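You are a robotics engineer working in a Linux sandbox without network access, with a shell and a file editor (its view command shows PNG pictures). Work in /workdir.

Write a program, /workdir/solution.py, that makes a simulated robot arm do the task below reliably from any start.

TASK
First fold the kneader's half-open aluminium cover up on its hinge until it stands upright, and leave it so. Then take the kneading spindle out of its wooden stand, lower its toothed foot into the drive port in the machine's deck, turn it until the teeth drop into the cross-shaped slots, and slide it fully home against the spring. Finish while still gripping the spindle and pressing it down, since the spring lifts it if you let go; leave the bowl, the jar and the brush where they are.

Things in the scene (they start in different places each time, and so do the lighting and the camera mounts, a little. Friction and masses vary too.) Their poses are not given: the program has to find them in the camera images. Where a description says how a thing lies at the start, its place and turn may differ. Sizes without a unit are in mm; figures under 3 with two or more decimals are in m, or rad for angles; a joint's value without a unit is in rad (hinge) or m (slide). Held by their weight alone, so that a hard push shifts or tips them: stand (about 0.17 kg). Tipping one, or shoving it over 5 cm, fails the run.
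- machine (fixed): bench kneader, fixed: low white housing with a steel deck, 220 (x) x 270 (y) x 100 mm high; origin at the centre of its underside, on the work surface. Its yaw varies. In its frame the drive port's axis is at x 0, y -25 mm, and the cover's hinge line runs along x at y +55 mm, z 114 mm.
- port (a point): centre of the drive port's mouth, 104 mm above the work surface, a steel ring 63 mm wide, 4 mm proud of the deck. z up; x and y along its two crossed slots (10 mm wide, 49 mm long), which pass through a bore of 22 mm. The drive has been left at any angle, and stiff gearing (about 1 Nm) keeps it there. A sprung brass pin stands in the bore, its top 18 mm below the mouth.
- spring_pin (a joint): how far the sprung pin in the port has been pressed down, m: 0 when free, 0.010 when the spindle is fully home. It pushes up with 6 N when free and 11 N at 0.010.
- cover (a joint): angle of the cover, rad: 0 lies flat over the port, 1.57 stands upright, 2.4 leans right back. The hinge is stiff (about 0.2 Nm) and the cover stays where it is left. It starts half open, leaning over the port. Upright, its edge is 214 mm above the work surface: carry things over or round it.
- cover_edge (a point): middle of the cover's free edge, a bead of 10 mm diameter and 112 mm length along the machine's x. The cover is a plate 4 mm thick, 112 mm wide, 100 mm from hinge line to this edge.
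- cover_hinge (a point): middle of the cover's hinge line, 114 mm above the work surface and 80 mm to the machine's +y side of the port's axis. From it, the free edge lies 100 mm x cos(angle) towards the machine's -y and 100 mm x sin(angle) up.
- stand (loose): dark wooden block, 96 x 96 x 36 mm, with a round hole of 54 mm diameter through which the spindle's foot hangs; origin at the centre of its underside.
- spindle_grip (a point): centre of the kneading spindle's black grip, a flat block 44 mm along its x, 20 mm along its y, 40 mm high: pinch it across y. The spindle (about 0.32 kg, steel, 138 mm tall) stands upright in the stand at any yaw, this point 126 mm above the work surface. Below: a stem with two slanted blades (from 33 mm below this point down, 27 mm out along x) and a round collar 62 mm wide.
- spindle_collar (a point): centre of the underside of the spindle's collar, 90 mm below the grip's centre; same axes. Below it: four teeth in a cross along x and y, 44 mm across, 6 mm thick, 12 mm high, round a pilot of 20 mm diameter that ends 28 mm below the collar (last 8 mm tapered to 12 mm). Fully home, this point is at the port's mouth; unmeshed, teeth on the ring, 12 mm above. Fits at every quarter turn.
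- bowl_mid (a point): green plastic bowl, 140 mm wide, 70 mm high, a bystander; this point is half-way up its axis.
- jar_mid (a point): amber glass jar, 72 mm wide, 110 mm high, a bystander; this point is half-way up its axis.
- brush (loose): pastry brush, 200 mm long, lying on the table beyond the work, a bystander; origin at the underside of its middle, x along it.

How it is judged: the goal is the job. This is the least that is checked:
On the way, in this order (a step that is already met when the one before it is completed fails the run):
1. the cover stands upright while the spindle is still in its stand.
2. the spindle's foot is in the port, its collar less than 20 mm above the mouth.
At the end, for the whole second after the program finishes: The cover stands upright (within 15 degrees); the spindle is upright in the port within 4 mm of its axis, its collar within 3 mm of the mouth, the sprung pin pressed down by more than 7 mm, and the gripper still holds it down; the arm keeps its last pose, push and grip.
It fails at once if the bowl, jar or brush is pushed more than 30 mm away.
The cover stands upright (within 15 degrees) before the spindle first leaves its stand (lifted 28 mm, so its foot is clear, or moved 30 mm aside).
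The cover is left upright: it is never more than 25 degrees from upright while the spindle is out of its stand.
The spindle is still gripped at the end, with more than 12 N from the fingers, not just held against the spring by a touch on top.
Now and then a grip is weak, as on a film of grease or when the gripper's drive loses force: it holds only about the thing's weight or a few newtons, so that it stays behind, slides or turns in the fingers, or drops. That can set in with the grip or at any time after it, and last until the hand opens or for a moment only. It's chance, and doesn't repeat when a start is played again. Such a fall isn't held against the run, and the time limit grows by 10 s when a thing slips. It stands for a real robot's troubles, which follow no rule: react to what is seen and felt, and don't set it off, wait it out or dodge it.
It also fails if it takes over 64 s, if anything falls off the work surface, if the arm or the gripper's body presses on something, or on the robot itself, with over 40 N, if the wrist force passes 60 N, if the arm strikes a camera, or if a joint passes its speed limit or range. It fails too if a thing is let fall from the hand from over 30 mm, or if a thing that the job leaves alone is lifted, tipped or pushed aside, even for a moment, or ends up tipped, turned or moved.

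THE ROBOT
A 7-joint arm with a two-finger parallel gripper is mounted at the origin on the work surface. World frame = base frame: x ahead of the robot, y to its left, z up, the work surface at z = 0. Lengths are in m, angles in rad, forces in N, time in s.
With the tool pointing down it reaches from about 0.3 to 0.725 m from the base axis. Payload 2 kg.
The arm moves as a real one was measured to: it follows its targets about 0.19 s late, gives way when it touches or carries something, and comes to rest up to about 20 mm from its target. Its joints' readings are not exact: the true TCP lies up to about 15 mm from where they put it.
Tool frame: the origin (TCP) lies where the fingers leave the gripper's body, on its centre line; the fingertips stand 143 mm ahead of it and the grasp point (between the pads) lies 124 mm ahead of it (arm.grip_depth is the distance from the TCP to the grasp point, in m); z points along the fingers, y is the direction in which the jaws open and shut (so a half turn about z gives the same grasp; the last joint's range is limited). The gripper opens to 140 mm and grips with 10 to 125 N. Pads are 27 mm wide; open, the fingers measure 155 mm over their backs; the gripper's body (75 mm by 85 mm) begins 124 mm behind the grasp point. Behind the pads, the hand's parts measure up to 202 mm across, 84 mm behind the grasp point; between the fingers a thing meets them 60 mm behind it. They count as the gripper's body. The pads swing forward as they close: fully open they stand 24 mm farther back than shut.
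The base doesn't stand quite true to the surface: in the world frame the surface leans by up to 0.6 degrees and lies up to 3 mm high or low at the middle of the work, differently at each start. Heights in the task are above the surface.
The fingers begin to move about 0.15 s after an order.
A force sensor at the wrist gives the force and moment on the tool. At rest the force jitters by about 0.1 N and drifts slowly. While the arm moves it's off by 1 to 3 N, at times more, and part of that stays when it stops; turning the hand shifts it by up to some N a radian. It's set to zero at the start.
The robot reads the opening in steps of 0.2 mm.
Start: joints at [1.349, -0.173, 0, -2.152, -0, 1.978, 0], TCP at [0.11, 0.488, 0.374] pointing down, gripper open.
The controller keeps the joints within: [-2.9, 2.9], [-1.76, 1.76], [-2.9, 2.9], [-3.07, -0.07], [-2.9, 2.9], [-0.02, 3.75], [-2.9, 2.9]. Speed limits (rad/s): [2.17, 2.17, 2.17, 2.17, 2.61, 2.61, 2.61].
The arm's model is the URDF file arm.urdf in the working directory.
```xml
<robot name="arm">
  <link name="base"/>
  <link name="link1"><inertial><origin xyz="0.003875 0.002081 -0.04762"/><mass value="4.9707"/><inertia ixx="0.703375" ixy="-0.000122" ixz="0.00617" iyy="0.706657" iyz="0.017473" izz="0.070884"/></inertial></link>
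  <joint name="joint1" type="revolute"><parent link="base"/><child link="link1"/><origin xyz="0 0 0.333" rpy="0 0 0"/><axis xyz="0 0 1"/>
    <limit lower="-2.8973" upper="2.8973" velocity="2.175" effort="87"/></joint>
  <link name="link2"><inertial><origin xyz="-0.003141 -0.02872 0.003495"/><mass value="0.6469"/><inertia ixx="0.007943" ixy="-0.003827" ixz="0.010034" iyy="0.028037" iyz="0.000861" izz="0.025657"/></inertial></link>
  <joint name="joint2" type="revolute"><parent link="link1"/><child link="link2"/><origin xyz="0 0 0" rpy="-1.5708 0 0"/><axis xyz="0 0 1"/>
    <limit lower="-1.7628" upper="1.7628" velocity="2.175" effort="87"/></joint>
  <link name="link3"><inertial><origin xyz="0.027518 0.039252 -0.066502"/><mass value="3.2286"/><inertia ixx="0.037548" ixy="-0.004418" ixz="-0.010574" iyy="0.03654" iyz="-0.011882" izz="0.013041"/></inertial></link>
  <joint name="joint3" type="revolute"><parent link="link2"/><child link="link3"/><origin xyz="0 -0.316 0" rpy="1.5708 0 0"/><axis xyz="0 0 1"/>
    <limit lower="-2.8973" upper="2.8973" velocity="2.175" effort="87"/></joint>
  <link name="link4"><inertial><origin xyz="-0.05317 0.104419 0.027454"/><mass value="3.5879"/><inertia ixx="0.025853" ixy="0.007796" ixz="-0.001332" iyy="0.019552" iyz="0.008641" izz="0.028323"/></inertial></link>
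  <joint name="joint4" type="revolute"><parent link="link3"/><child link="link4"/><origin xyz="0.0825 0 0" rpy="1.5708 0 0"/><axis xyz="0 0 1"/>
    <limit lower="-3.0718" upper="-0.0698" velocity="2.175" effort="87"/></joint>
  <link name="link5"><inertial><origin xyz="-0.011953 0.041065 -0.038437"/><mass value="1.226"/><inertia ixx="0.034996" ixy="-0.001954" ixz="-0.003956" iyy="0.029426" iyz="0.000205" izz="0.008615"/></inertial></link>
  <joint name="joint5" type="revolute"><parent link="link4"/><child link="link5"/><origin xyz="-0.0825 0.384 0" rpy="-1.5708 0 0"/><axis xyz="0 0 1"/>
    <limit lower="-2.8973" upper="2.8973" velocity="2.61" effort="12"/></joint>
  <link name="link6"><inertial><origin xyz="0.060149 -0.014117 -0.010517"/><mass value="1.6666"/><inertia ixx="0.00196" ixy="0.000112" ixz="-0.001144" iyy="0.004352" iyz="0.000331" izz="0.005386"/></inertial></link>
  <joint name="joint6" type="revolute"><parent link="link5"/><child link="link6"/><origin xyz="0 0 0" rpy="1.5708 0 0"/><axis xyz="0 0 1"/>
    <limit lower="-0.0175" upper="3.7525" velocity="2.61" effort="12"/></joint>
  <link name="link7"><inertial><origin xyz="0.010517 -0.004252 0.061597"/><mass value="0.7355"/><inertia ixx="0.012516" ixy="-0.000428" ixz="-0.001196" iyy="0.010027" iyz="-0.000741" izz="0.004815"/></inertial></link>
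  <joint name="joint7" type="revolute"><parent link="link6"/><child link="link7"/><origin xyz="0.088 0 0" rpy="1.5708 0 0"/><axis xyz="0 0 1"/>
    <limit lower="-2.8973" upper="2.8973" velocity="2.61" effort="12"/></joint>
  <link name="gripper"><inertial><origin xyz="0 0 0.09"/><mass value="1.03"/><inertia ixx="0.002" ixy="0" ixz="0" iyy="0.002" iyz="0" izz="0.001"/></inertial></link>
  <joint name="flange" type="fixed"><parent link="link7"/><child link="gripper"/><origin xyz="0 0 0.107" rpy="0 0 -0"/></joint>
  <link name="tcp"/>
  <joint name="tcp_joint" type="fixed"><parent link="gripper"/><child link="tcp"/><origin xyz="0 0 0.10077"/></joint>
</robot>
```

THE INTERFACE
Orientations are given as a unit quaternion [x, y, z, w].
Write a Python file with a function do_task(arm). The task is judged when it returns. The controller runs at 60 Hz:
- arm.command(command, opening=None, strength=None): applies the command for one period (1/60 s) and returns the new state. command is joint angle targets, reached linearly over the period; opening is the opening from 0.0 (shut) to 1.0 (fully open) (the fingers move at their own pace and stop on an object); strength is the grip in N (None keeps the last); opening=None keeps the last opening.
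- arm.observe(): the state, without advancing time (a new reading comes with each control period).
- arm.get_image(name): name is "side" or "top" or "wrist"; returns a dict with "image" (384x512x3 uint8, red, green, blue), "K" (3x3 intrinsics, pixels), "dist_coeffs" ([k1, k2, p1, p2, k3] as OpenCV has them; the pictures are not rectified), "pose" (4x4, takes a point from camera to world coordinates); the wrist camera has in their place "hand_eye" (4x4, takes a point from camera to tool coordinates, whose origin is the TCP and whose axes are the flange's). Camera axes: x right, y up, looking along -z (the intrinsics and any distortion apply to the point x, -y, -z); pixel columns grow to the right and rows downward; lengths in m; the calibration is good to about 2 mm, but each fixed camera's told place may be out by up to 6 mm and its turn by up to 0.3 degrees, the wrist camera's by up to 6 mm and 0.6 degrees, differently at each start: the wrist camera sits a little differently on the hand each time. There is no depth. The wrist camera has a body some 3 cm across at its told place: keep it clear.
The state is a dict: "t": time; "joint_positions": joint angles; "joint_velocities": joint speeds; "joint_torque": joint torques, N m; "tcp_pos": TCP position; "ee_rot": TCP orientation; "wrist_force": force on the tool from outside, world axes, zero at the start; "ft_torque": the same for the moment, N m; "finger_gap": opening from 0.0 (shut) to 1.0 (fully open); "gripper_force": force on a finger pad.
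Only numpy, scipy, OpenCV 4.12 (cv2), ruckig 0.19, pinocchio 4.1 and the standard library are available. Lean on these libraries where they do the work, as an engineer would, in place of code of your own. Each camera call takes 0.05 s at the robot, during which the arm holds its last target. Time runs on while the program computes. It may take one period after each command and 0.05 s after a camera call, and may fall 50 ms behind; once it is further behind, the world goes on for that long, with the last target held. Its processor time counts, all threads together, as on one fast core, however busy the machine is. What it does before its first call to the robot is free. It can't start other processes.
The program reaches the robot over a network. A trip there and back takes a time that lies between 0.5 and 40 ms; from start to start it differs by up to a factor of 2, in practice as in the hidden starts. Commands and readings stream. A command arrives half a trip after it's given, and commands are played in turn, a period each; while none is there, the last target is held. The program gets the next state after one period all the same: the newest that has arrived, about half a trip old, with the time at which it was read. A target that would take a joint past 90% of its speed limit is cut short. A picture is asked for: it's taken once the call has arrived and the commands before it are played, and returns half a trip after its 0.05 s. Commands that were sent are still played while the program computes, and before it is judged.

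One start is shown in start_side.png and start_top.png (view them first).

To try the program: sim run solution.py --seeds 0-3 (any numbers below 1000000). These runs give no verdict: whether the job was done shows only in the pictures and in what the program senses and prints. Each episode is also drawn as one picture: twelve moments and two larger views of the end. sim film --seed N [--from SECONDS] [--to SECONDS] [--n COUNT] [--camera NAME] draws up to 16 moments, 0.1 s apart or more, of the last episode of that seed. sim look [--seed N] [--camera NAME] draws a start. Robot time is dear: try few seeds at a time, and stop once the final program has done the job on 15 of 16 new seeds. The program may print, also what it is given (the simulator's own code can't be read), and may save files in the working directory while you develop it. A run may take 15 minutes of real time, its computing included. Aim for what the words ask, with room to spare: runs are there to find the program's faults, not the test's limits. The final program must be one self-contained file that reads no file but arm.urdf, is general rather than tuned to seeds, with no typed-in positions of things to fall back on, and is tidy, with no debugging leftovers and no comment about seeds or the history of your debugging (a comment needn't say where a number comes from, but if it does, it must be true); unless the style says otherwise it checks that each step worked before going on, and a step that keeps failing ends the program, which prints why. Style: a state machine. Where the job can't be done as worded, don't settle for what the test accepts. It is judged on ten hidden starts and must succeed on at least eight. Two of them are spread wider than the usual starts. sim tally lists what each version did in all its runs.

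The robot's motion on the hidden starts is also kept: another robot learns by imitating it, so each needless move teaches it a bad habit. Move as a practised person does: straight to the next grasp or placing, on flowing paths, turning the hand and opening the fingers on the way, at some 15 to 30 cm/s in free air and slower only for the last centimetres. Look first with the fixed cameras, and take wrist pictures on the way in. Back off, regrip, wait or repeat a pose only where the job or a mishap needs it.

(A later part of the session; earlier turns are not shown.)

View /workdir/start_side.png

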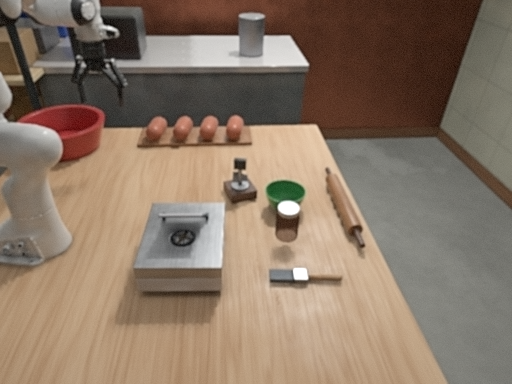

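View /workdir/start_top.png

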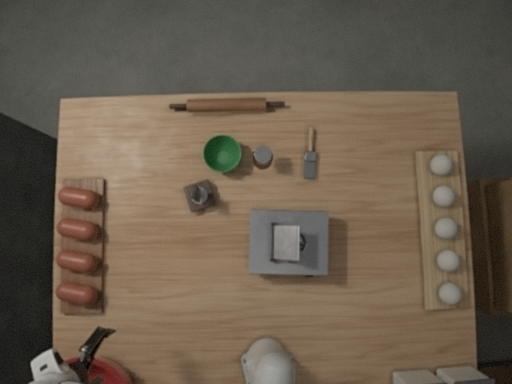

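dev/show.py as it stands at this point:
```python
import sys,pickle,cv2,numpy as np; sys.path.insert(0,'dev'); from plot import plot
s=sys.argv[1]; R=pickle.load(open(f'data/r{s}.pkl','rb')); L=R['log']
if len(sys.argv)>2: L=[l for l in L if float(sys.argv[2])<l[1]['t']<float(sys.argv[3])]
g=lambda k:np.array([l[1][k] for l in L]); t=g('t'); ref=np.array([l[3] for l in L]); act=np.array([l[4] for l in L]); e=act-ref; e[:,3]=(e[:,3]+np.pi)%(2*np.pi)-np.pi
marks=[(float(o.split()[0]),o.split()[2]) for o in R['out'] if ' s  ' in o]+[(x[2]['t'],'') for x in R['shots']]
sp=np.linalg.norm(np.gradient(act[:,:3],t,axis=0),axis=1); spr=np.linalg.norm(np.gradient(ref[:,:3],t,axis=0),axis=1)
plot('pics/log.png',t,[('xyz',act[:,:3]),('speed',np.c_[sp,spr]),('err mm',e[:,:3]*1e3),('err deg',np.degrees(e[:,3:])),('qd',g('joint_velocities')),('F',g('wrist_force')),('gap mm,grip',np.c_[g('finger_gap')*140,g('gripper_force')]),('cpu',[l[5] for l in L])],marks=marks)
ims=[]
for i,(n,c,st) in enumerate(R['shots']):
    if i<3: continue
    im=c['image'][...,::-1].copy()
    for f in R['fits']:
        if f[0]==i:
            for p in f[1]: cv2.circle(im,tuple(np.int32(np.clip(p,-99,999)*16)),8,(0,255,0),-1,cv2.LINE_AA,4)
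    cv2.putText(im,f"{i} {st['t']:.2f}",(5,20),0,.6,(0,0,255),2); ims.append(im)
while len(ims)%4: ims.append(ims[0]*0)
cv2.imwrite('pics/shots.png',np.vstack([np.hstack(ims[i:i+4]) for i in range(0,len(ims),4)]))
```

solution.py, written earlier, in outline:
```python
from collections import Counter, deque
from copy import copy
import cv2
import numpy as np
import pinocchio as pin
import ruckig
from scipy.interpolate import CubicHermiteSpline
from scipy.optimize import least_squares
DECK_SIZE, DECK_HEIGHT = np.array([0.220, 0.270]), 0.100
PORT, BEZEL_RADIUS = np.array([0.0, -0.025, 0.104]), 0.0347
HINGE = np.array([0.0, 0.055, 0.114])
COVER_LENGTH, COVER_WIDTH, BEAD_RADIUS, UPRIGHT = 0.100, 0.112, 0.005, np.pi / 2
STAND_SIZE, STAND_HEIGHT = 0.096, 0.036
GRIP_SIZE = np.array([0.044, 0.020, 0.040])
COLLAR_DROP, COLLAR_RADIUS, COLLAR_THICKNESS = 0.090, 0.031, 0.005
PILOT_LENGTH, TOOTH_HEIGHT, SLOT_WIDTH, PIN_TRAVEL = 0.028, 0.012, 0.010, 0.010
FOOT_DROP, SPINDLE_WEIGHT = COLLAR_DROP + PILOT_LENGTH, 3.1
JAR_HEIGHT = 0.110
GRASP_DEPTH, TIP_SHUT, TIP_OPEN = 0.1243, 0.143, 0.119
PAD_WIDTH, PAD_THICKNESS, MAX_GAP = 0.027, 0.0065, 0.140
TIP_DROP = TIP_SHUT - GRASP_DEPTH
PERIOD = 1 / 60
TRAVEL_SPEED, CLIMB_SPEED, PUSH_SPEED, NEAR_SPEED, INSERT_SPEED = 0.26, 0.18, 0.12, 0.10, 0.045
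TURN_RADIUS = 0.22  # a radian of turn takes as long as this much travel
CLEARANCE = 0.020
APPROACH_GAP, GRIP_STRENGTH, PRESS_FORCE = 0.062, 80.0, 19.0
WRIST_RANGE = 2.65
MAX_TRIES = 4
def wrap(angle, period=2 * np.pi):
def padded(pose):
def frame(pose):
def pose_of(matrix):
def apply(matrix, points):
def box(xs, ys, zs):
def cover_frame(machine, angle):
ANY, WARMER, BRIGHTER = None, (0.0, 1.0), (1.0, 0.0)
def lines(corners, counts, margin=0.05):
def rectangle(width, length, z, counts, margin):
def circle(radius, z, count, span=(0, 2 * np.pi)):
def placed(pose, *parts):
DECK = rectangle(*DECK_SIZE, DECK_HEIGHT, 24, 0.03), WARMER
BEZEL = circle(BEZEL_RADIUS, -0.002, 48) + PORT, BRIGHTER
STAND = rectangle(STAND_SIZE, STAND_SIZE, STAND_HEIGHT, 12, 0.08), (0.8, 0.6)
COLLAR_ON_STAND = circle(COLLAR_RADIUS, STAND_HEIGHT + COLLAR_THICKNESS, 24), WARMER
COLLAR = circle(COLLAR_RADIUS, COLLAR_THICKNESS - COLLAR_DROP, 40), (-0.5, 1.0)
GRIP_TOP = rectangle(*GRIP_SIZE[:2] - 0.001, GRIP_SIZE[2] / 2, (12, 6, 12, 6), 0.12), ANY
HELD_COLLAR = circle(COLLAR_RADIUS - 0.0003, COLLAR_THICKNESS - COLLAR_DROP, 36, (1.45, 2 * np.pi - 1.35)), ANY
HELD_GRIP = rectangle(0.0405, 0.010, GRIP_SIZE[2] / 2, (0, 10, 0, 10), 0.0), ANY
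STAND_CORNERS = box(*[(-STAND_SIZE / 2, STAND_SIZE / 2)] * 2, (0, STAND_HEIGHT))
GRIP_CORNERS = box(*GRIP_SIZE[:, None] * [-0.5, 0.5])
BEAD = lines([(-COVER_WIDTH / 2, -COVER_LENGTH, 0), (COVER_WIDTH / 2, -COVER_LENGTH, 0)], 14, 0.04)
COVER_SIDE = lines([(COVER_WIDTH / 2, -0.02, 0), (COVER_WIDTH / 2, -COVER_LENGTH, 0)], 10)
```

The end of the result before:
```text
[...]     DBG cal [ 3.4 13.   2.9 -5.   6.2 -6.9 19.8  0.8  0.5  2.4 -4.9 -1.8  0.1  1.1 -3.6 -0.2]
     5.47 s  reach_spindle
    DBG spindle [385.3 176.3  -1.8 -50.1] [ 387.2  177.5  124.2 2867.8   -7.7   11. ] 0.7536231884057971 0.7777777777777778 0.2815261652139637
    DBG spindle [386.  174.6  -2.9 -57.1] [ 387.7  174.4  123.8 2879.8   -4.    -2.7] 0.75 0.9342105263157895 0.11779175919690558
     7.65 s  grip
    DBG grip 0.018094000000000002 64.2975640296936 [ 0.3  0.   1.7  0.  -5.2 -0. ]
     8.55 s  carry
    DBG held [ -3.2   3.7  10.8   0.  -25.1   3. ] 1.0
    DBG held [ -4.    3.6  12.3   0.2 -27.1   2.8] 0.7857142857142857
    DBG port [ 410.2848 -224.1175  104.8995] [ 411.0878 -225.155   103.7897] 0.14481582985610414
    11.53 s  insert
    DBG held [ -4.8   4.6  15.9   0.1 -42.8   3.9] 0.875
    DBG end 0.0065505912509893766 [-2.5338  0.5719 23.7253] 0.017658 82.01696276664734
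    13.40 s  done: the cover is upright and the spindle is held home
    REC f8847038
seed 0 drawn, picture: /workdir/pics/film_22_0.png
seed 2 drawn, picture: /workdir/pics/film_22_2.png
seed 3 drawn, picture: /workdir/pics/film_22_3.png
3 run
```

```bash
cd /workdir; cat > dev/zoomheld.py <<'E'
import pickle,cv2,numpy as np,sys
rows=[]
for s in sys.argv[1:]:
  R=pickle.load(open(f'/workdir/data/r{s}.pkl','rb')); ims=[]
  for i in range(len(R['shots'])-4,len(R['shots'])):
    im=cv2.resize(R['shots'][i][1]['image'][130:300,185:300,::-1],None,fx=4,fy=4,interpolation=cv2.INTER_CUBIC)
    for f in [f for f in R['fits'] if f[0]==i]:
      for p in f[1]: cv2.circle(im,tuple(np.int32((p-[185,130]+.5)*4)),1,(0,255,0),-1)
    ims.append(im)
  rows.append(np.hstack(ims))
cv2.imwrite('/workdir/pics/z.png',np.vstack(rows))
E
python dev/zoomheld.py 0 2 3; python dev/show.py 2
```

View /workdir/pics/z.png

View /workdir/pics/log.png

View /workdir/pics/shots.png

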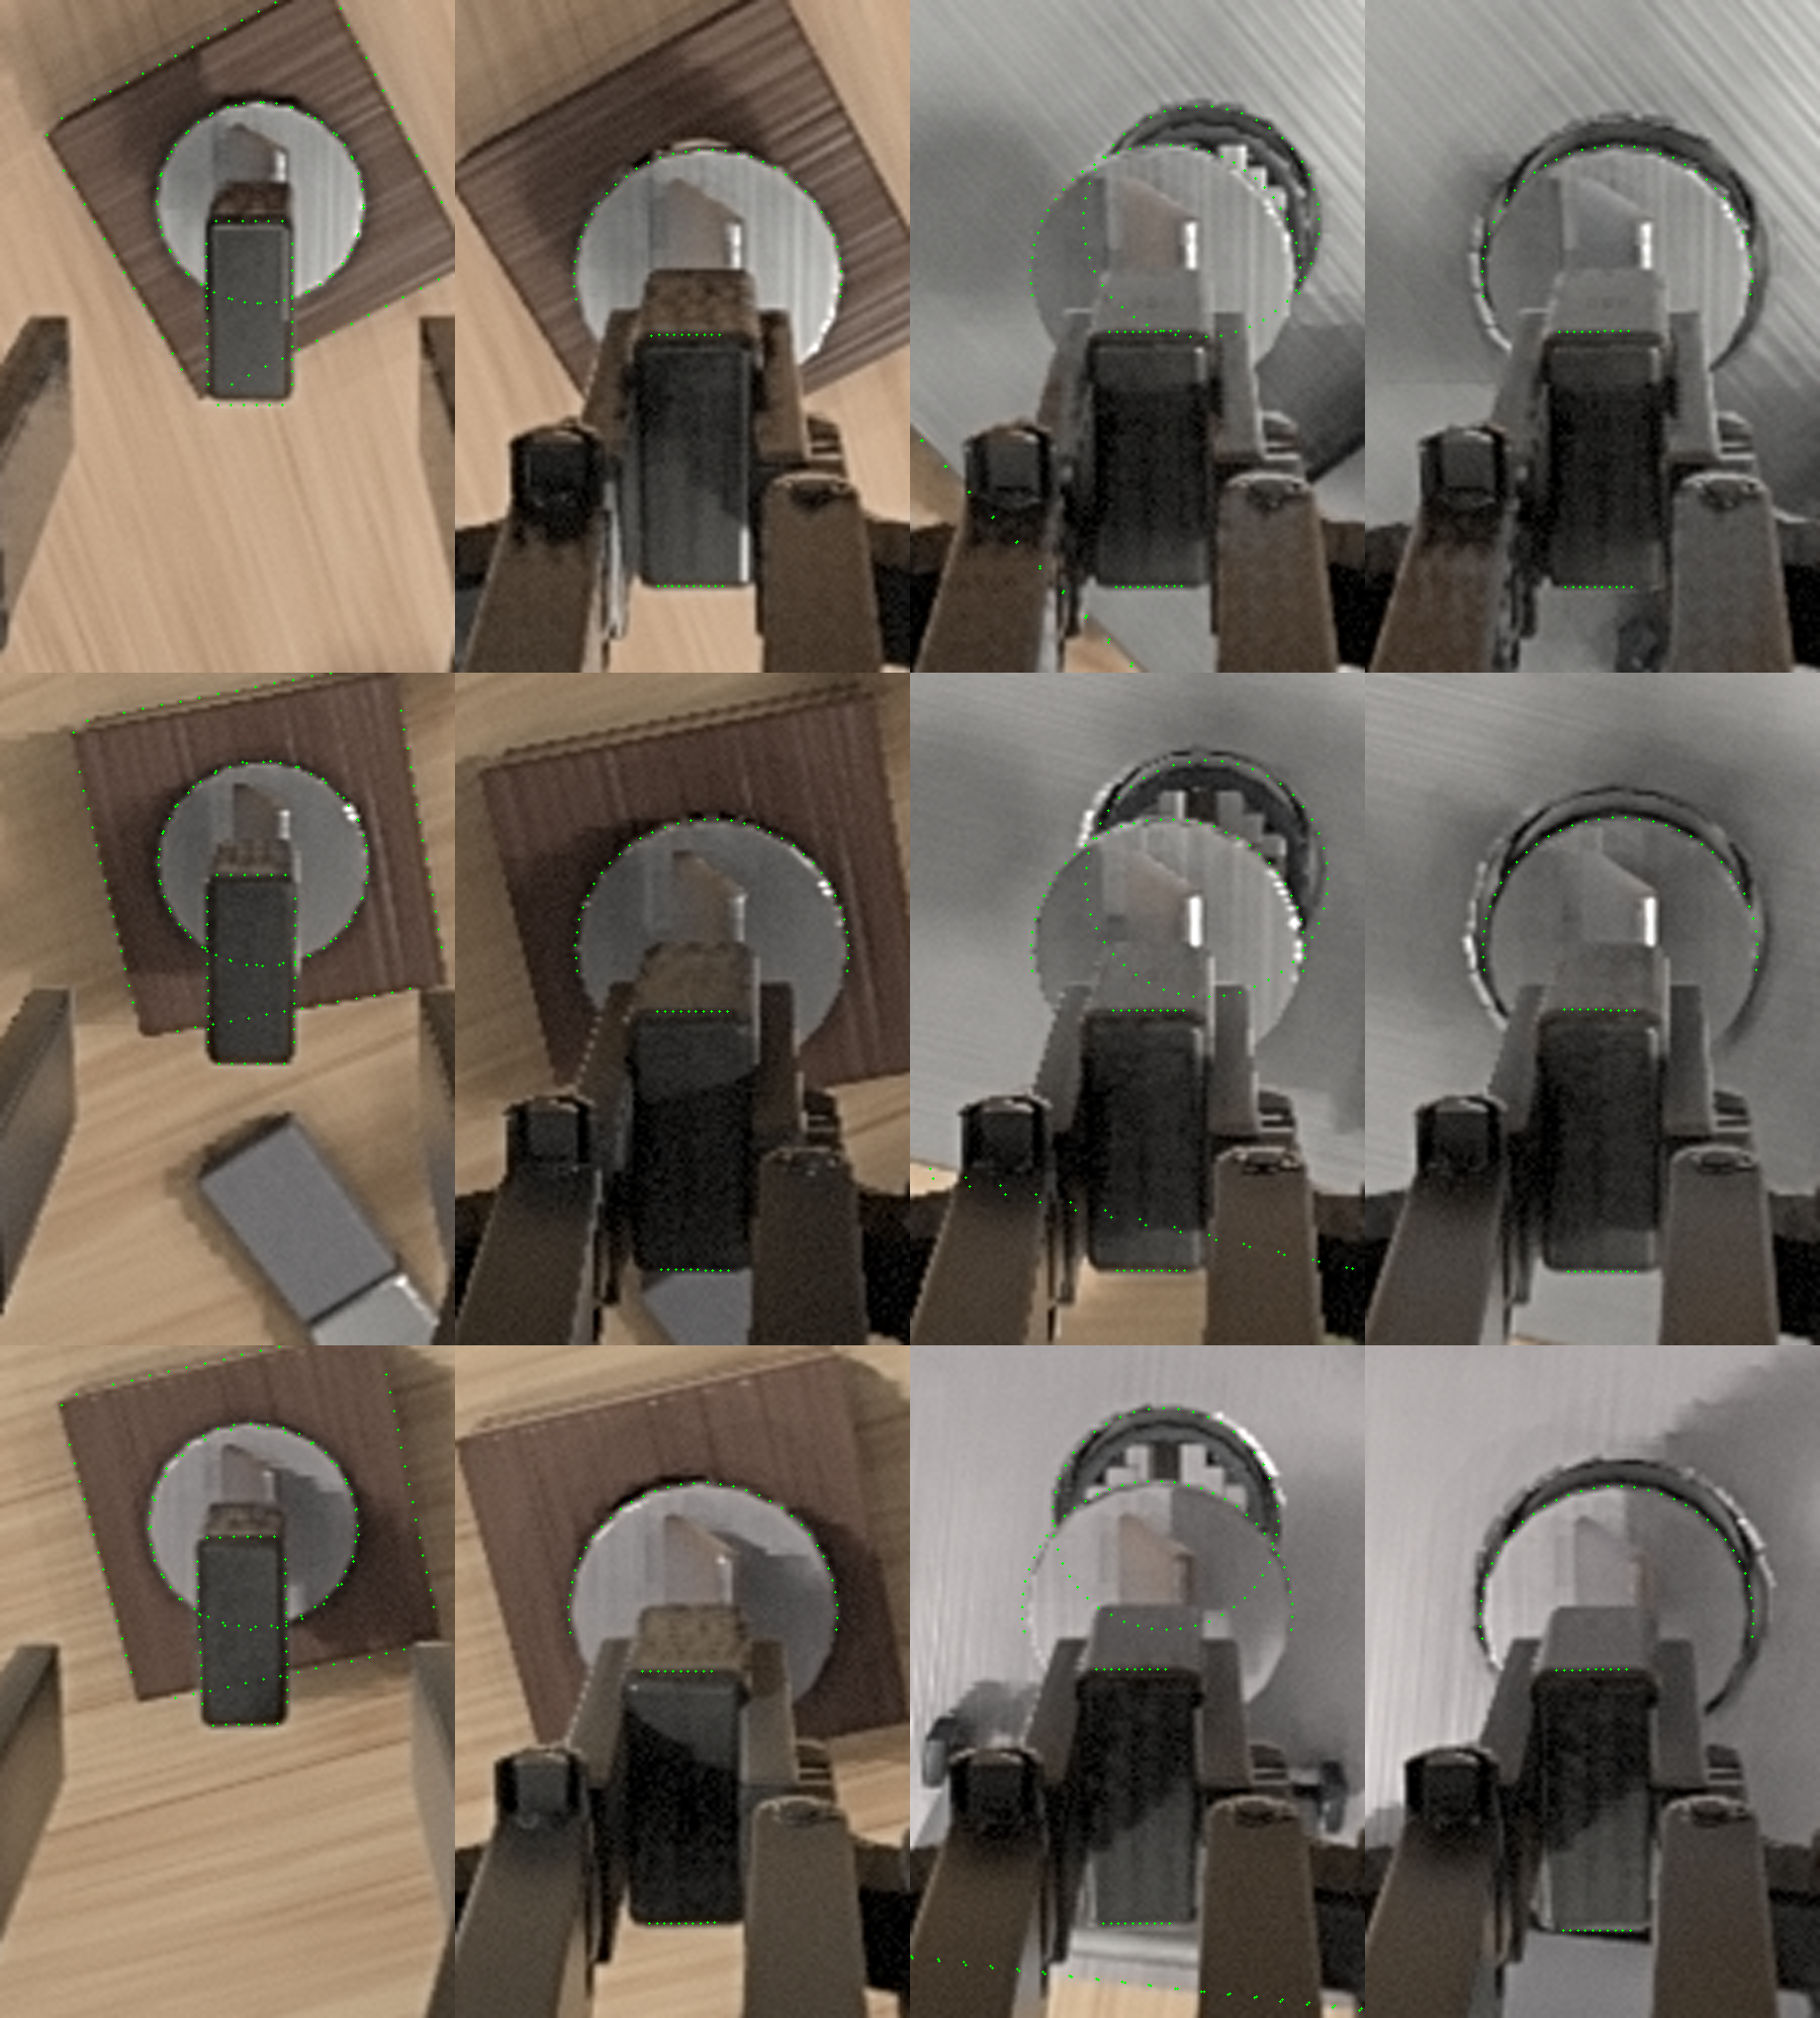

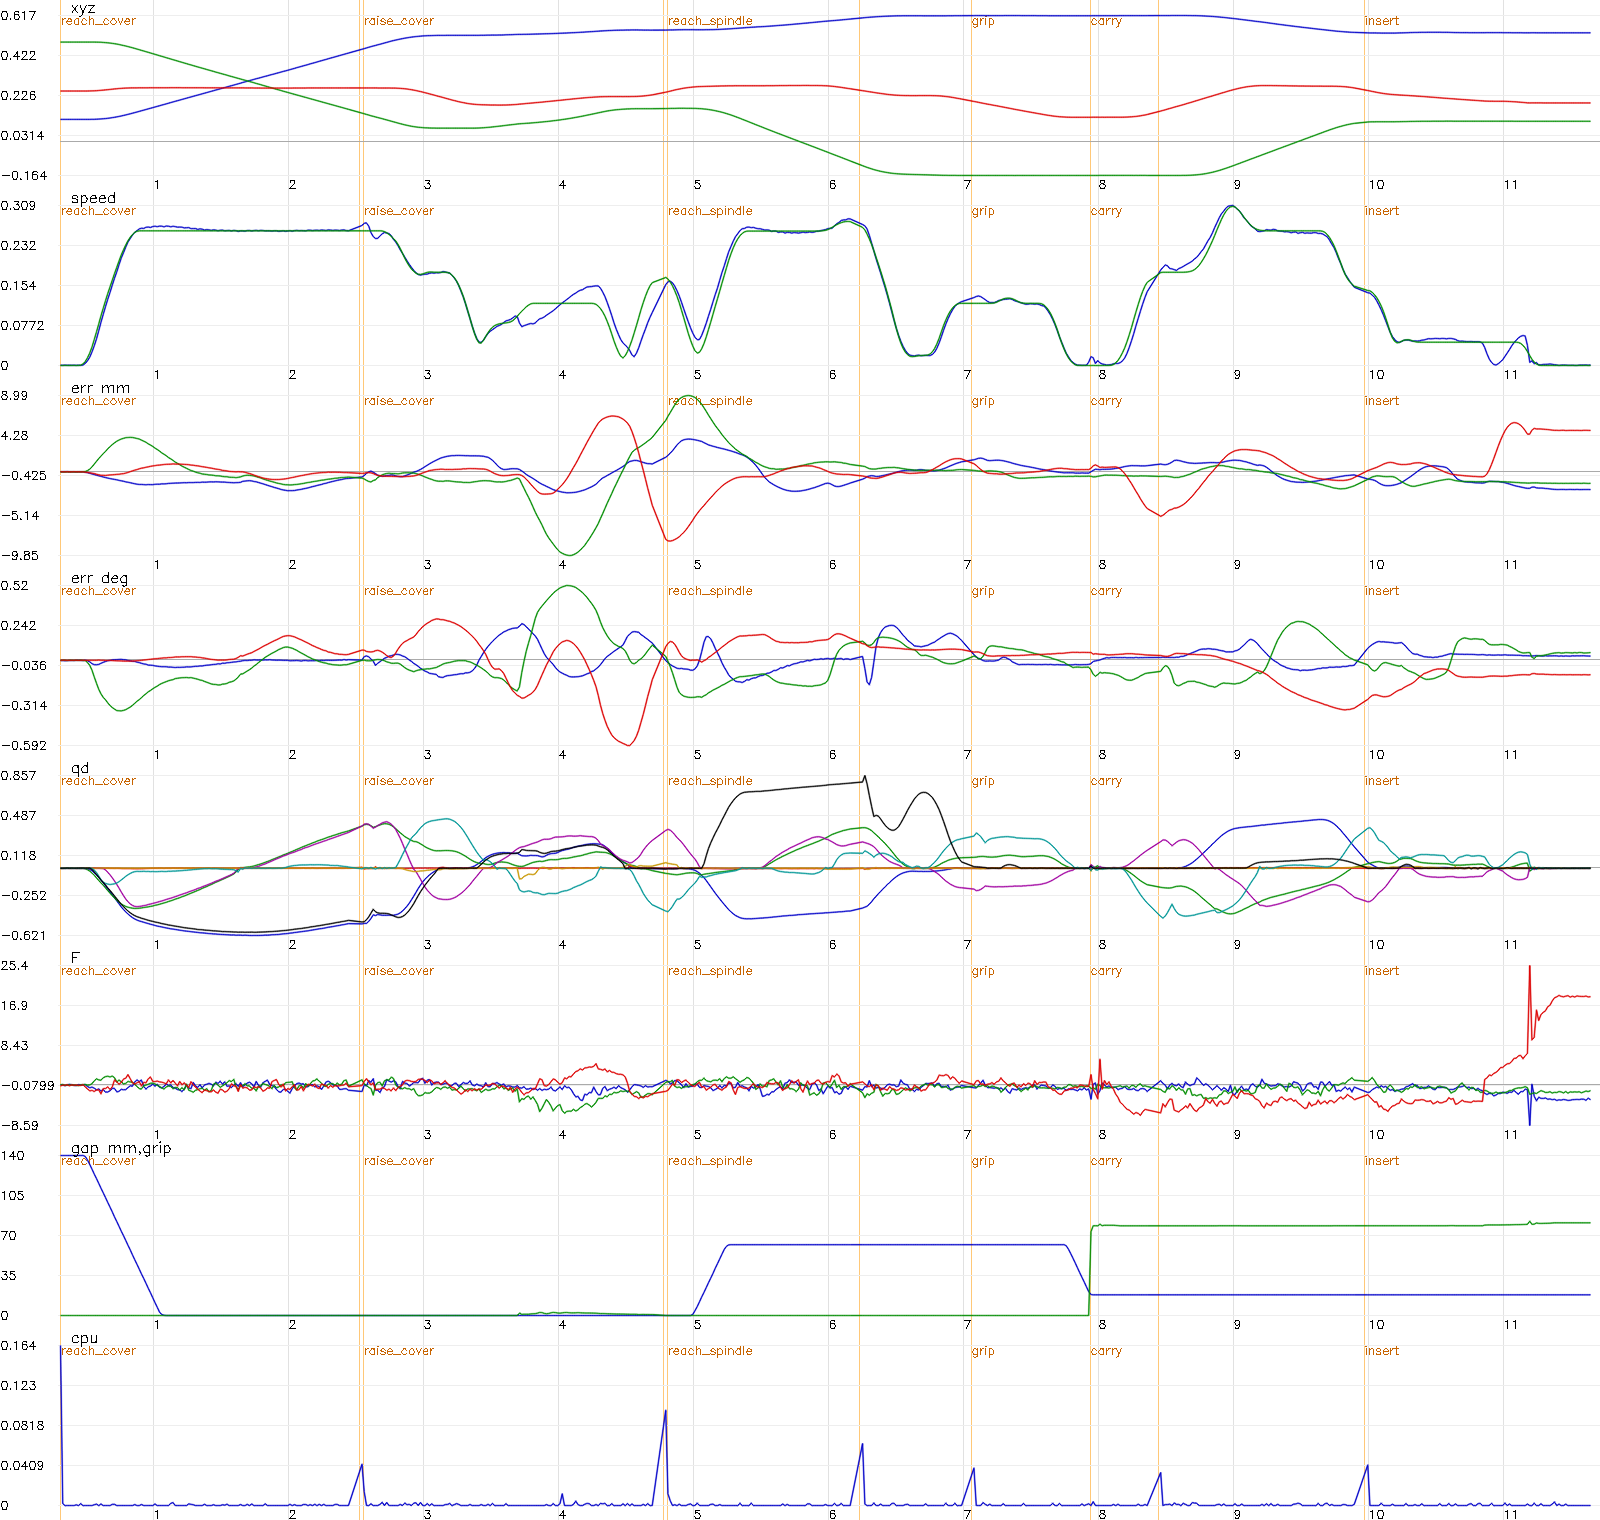

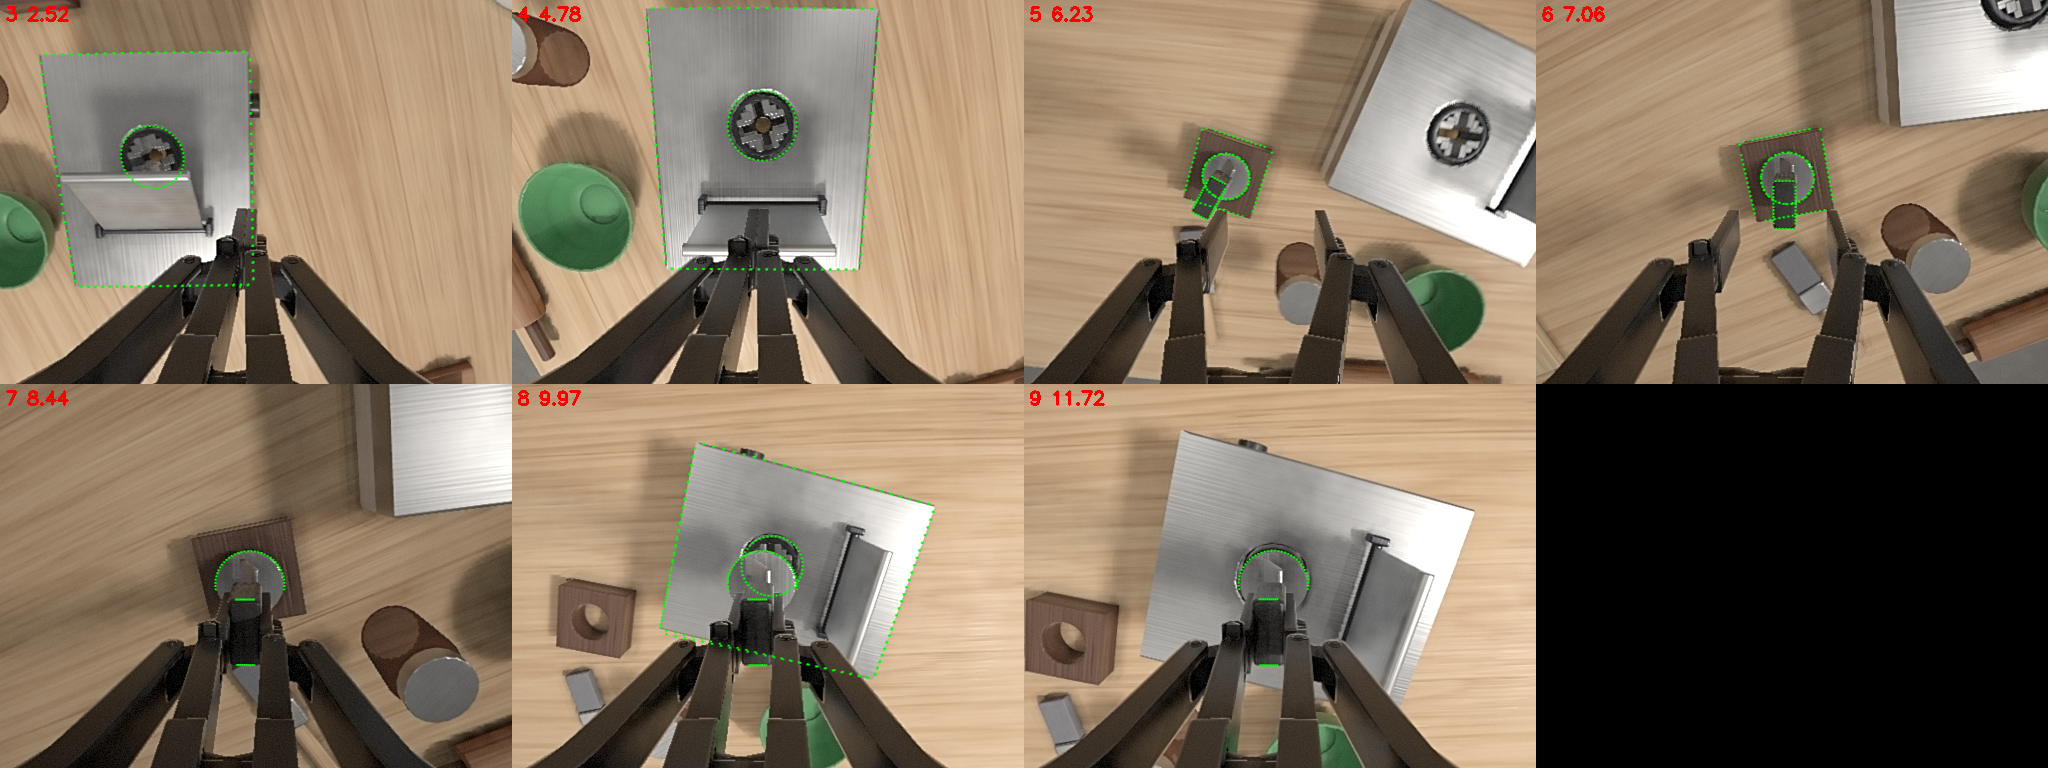

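```bash
cd /workdir; cat > dev/replay.py <<'E'
import sys,pickle; sys.path.insert(0,'.')
import solution as S
from solution import *
np.set_printoptions(precision=1,suppress=True,linewidth=190)
K=Kinematics()
def load(s):
    R=pickle.load(open(f'data/r{s}.pkl' if str(s).isdigit() else s,'rb')); c=Calibration(K,R['cal'][1],None); c.values=R['cal'][0]; R['c']=c; return R
def pic(R,i,lag=.06):
    n,shot,after=R['shots'][i]; before=[l[1] for l in R['log'] if l[1]['t']<after['t']-.01][-1]
    sp=CubicHermiteSpline(*([s[k] for s in (before,after)] for k in('t','joint_positions','joint_velocities'))); q=sp(after['t']-lag); tq=q+R['c'].offsets
    p=WristPicture(shot,R['c'].camera(q),q,0,K.hand(tq),finger_bodies(K.tool(tq),after['finger_gap']*.14)); p.v=K.jacobian(q,K.tcp)[:3]@sp(after['t']-lag,1); p.dt=after['t']-before['t']; return p
E
cat > dev/t4.py <<'E'
import sys; sys.path.insert(0,'dev')
from replay import *
for s in (0,2,3):
    R=load(s); F=R['final']; print('seed',s)
    for lag in(.05,.06,.07):
        out=[]
        for i in (3,4,8,9):
            p=pic(R,i,lag)
            if i>4: p=p.without(*spindle_bodies(p.hand))
            m,q=see_machine(p,F['machine'],1.57 if i>3 else .8,10); out.append(apply(frame(m),PORT)*1e3)
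        sp=[see_spindle(pic(R,i,lag),F['spindle'],[0])[0][:3]*1e3 for i in(5,6)]
        print(lag,*[o-out[1] for o in out],'|',sp[0]-sp[1])
    print([ (pic(R,i).v*100,round(pic(R,i).dt,3)) for i in (3,4,8,5,6)])
for s in (0,1,2,3):
    R=load(s); F=R['final']; print('seed',s)
    p=pic(R,9); m,_=see_machine(p.without(*spindle_bodies(p.hand)),F['machine'],1.57,10)
    true=(np.linalg.inv(frame(p.hand))@np.r_[apply(frame(m),PORT+[0,0,.09]),1])[:3]; print(' true',true*1e3)
    for i in (7,8,9):
        p=pic(R,i)
        def o(x): return placed(p.hand,*placed([*x[:2],true[2],0],(circle(x[2],-.085,36,(1.45,2*np.pi-1.35)),ANY),(lines([(x[3],.005,.02),(x[3],-.005,.02)],10),BRIGHTER),(lines([(x[4],-.005,.02),(x[4],.005,.02)],10),ANY)))
        x,q=p.fit(o,[0,0,.031,-.022,.021],[.003,.003,.002,.002,.002],(4,2,2)); print('  ',x*1e3,(x[4]-x[3])*1e3,round(q,2))
E
OMP_NUM_THREADS=1 python dev/t4.py
```

```text
seed 0
0.05 [ 0.9 -1.4 -0.7] [0. 0. 0.] [-0.1  1.7 -0.5] [-0.6  1.5 -0.7] | [ 0.9 -3.2  0.6]
0.06 [-1.2  0.6  0.9] [0. 0. 0.] [0.1 1.2 1.9] [-0.5  1.9  0.6] | [ 0.5 -0.8  0.6]
0.07 [-3.3  2.5  2.6] [0. 0. 0.] [0.3 0.6 4.4] [-0.4  2.3  2. ] | [0.  1.6 0.7]
[(array([ 21.5, -14.9,  -0. ]), 0.083), (array([ 0.7,  2. , 13.8]), 0.083), (array([  0. ,   9.9, -11. ]), 0.075), (array([  4.1, -25.8, -10. ]), 0.083), (array([  0.7,   0.1, -11.9]), 0.083)]
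seed 2
0.05 [ 1.5  4.  -1. ] [0. 0. 0.] [2.8 9.4 2.4] [ 1.4  7.1 -0.3] | [-0.5 -1.   0.6]
0.06 [-1.5  0.4 -0. ] [0. 0. 0.] [2.1 2.9 4.4] [0.3 1.4 0.2] | [-0.3  1.7  0.4]
0.07 [-3.2  2.1  0.7] [0. 0. 0.] [2.3 1.9 6.5] [0.3 1.8 1.8] | [-0.1  4.4  0.1]
[(array([ 18.5, -18.4,  -0.1]), 0.083), (array([ 0.4, -0.2, 11.6]), 0.083), (array([ -2.6,   8.6, -11.8]), 0.083), (array([  6.3, -25.6, -10.1]), 0.075), (array([  0.6,  -0.2, -12.4]), 0.075)]
seed 3
0.05 [ 0.8 -1.5 -1.1] [0. 0. 0.] [ 0.8 -1.  -1.1] [ 0.2 -0.2 -1.1] | [-0.7  3.2 -0.2]
0.06 [-0.7  0.9 -0. ] [0. 0. 0.] [ 0.5 -0.9  1.4] [-0.3  0.  -0. ] | [-0.   0.7 -0.7]
0.07 [-2.2  3.4  1.3] [0. 0. 0.] [ 0.1 -0.8  4. ] [-0.7  0.2  1.1] | [ 0.7 -1.7 -0.8]
[(array([ 10.2, -23.8,  -0. ]), 0.083), (array([-1.5,  0.6, 11.4]), 0.083), (array([ -0.1,   0.5, -14.6]), 0.075), (array([-0.9, 26.2, -9.8]), 0.083), (array([  0. ,   0.1, -11.8]), 0.075)]
seed 0
 true [-3.   2.5  2.9]
   [  0.    2.7  31.1 -23.9  19.1] 42.97202503546922 1.0
   [ -1.6   3.2  30.6 -22.7  20.6] 43.31681253626815 0.84
   [ -0.1   2.3  31.8 -24.1  19.2] 43.31880334469398 0.93
seed 1
 true [ 4.   0.2 -0.4]
   [  2.7   0.   30.6 -23.8  19.8] 43.58514930959434 0.98
   [  2.    0.5  30.8 -23.1  20.4] 43.560810791545556 0.89
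   [ -3.   -0.3  30.6 -18.1  26.2] 44.21364120687532 0.79
seed 2
 true [-2.9  0.7  4.2]
   [ -0.5   1.   30.9 -23.1  20.1] 43.237432306355025 1.0
   [ -0.9   1.3  30.7 -22.5  20.7] 43.19675805031241 0.95
   [  0.5   0.2  32.1 -24.   19.2] 43.150407194211844 0.89
seed 3
 true [-2.6  4.7  4.1]
   [  0.3   3.9  31.  -22.3  20.5] 42.80245565819783 1.0
   [ -0.8   3.3  30.3 -21.5  21.5] 43.03338092318093 0.8
   [  1.8   3.3  32.  -24.1  21.4] 45.50004195396347 0.88
```

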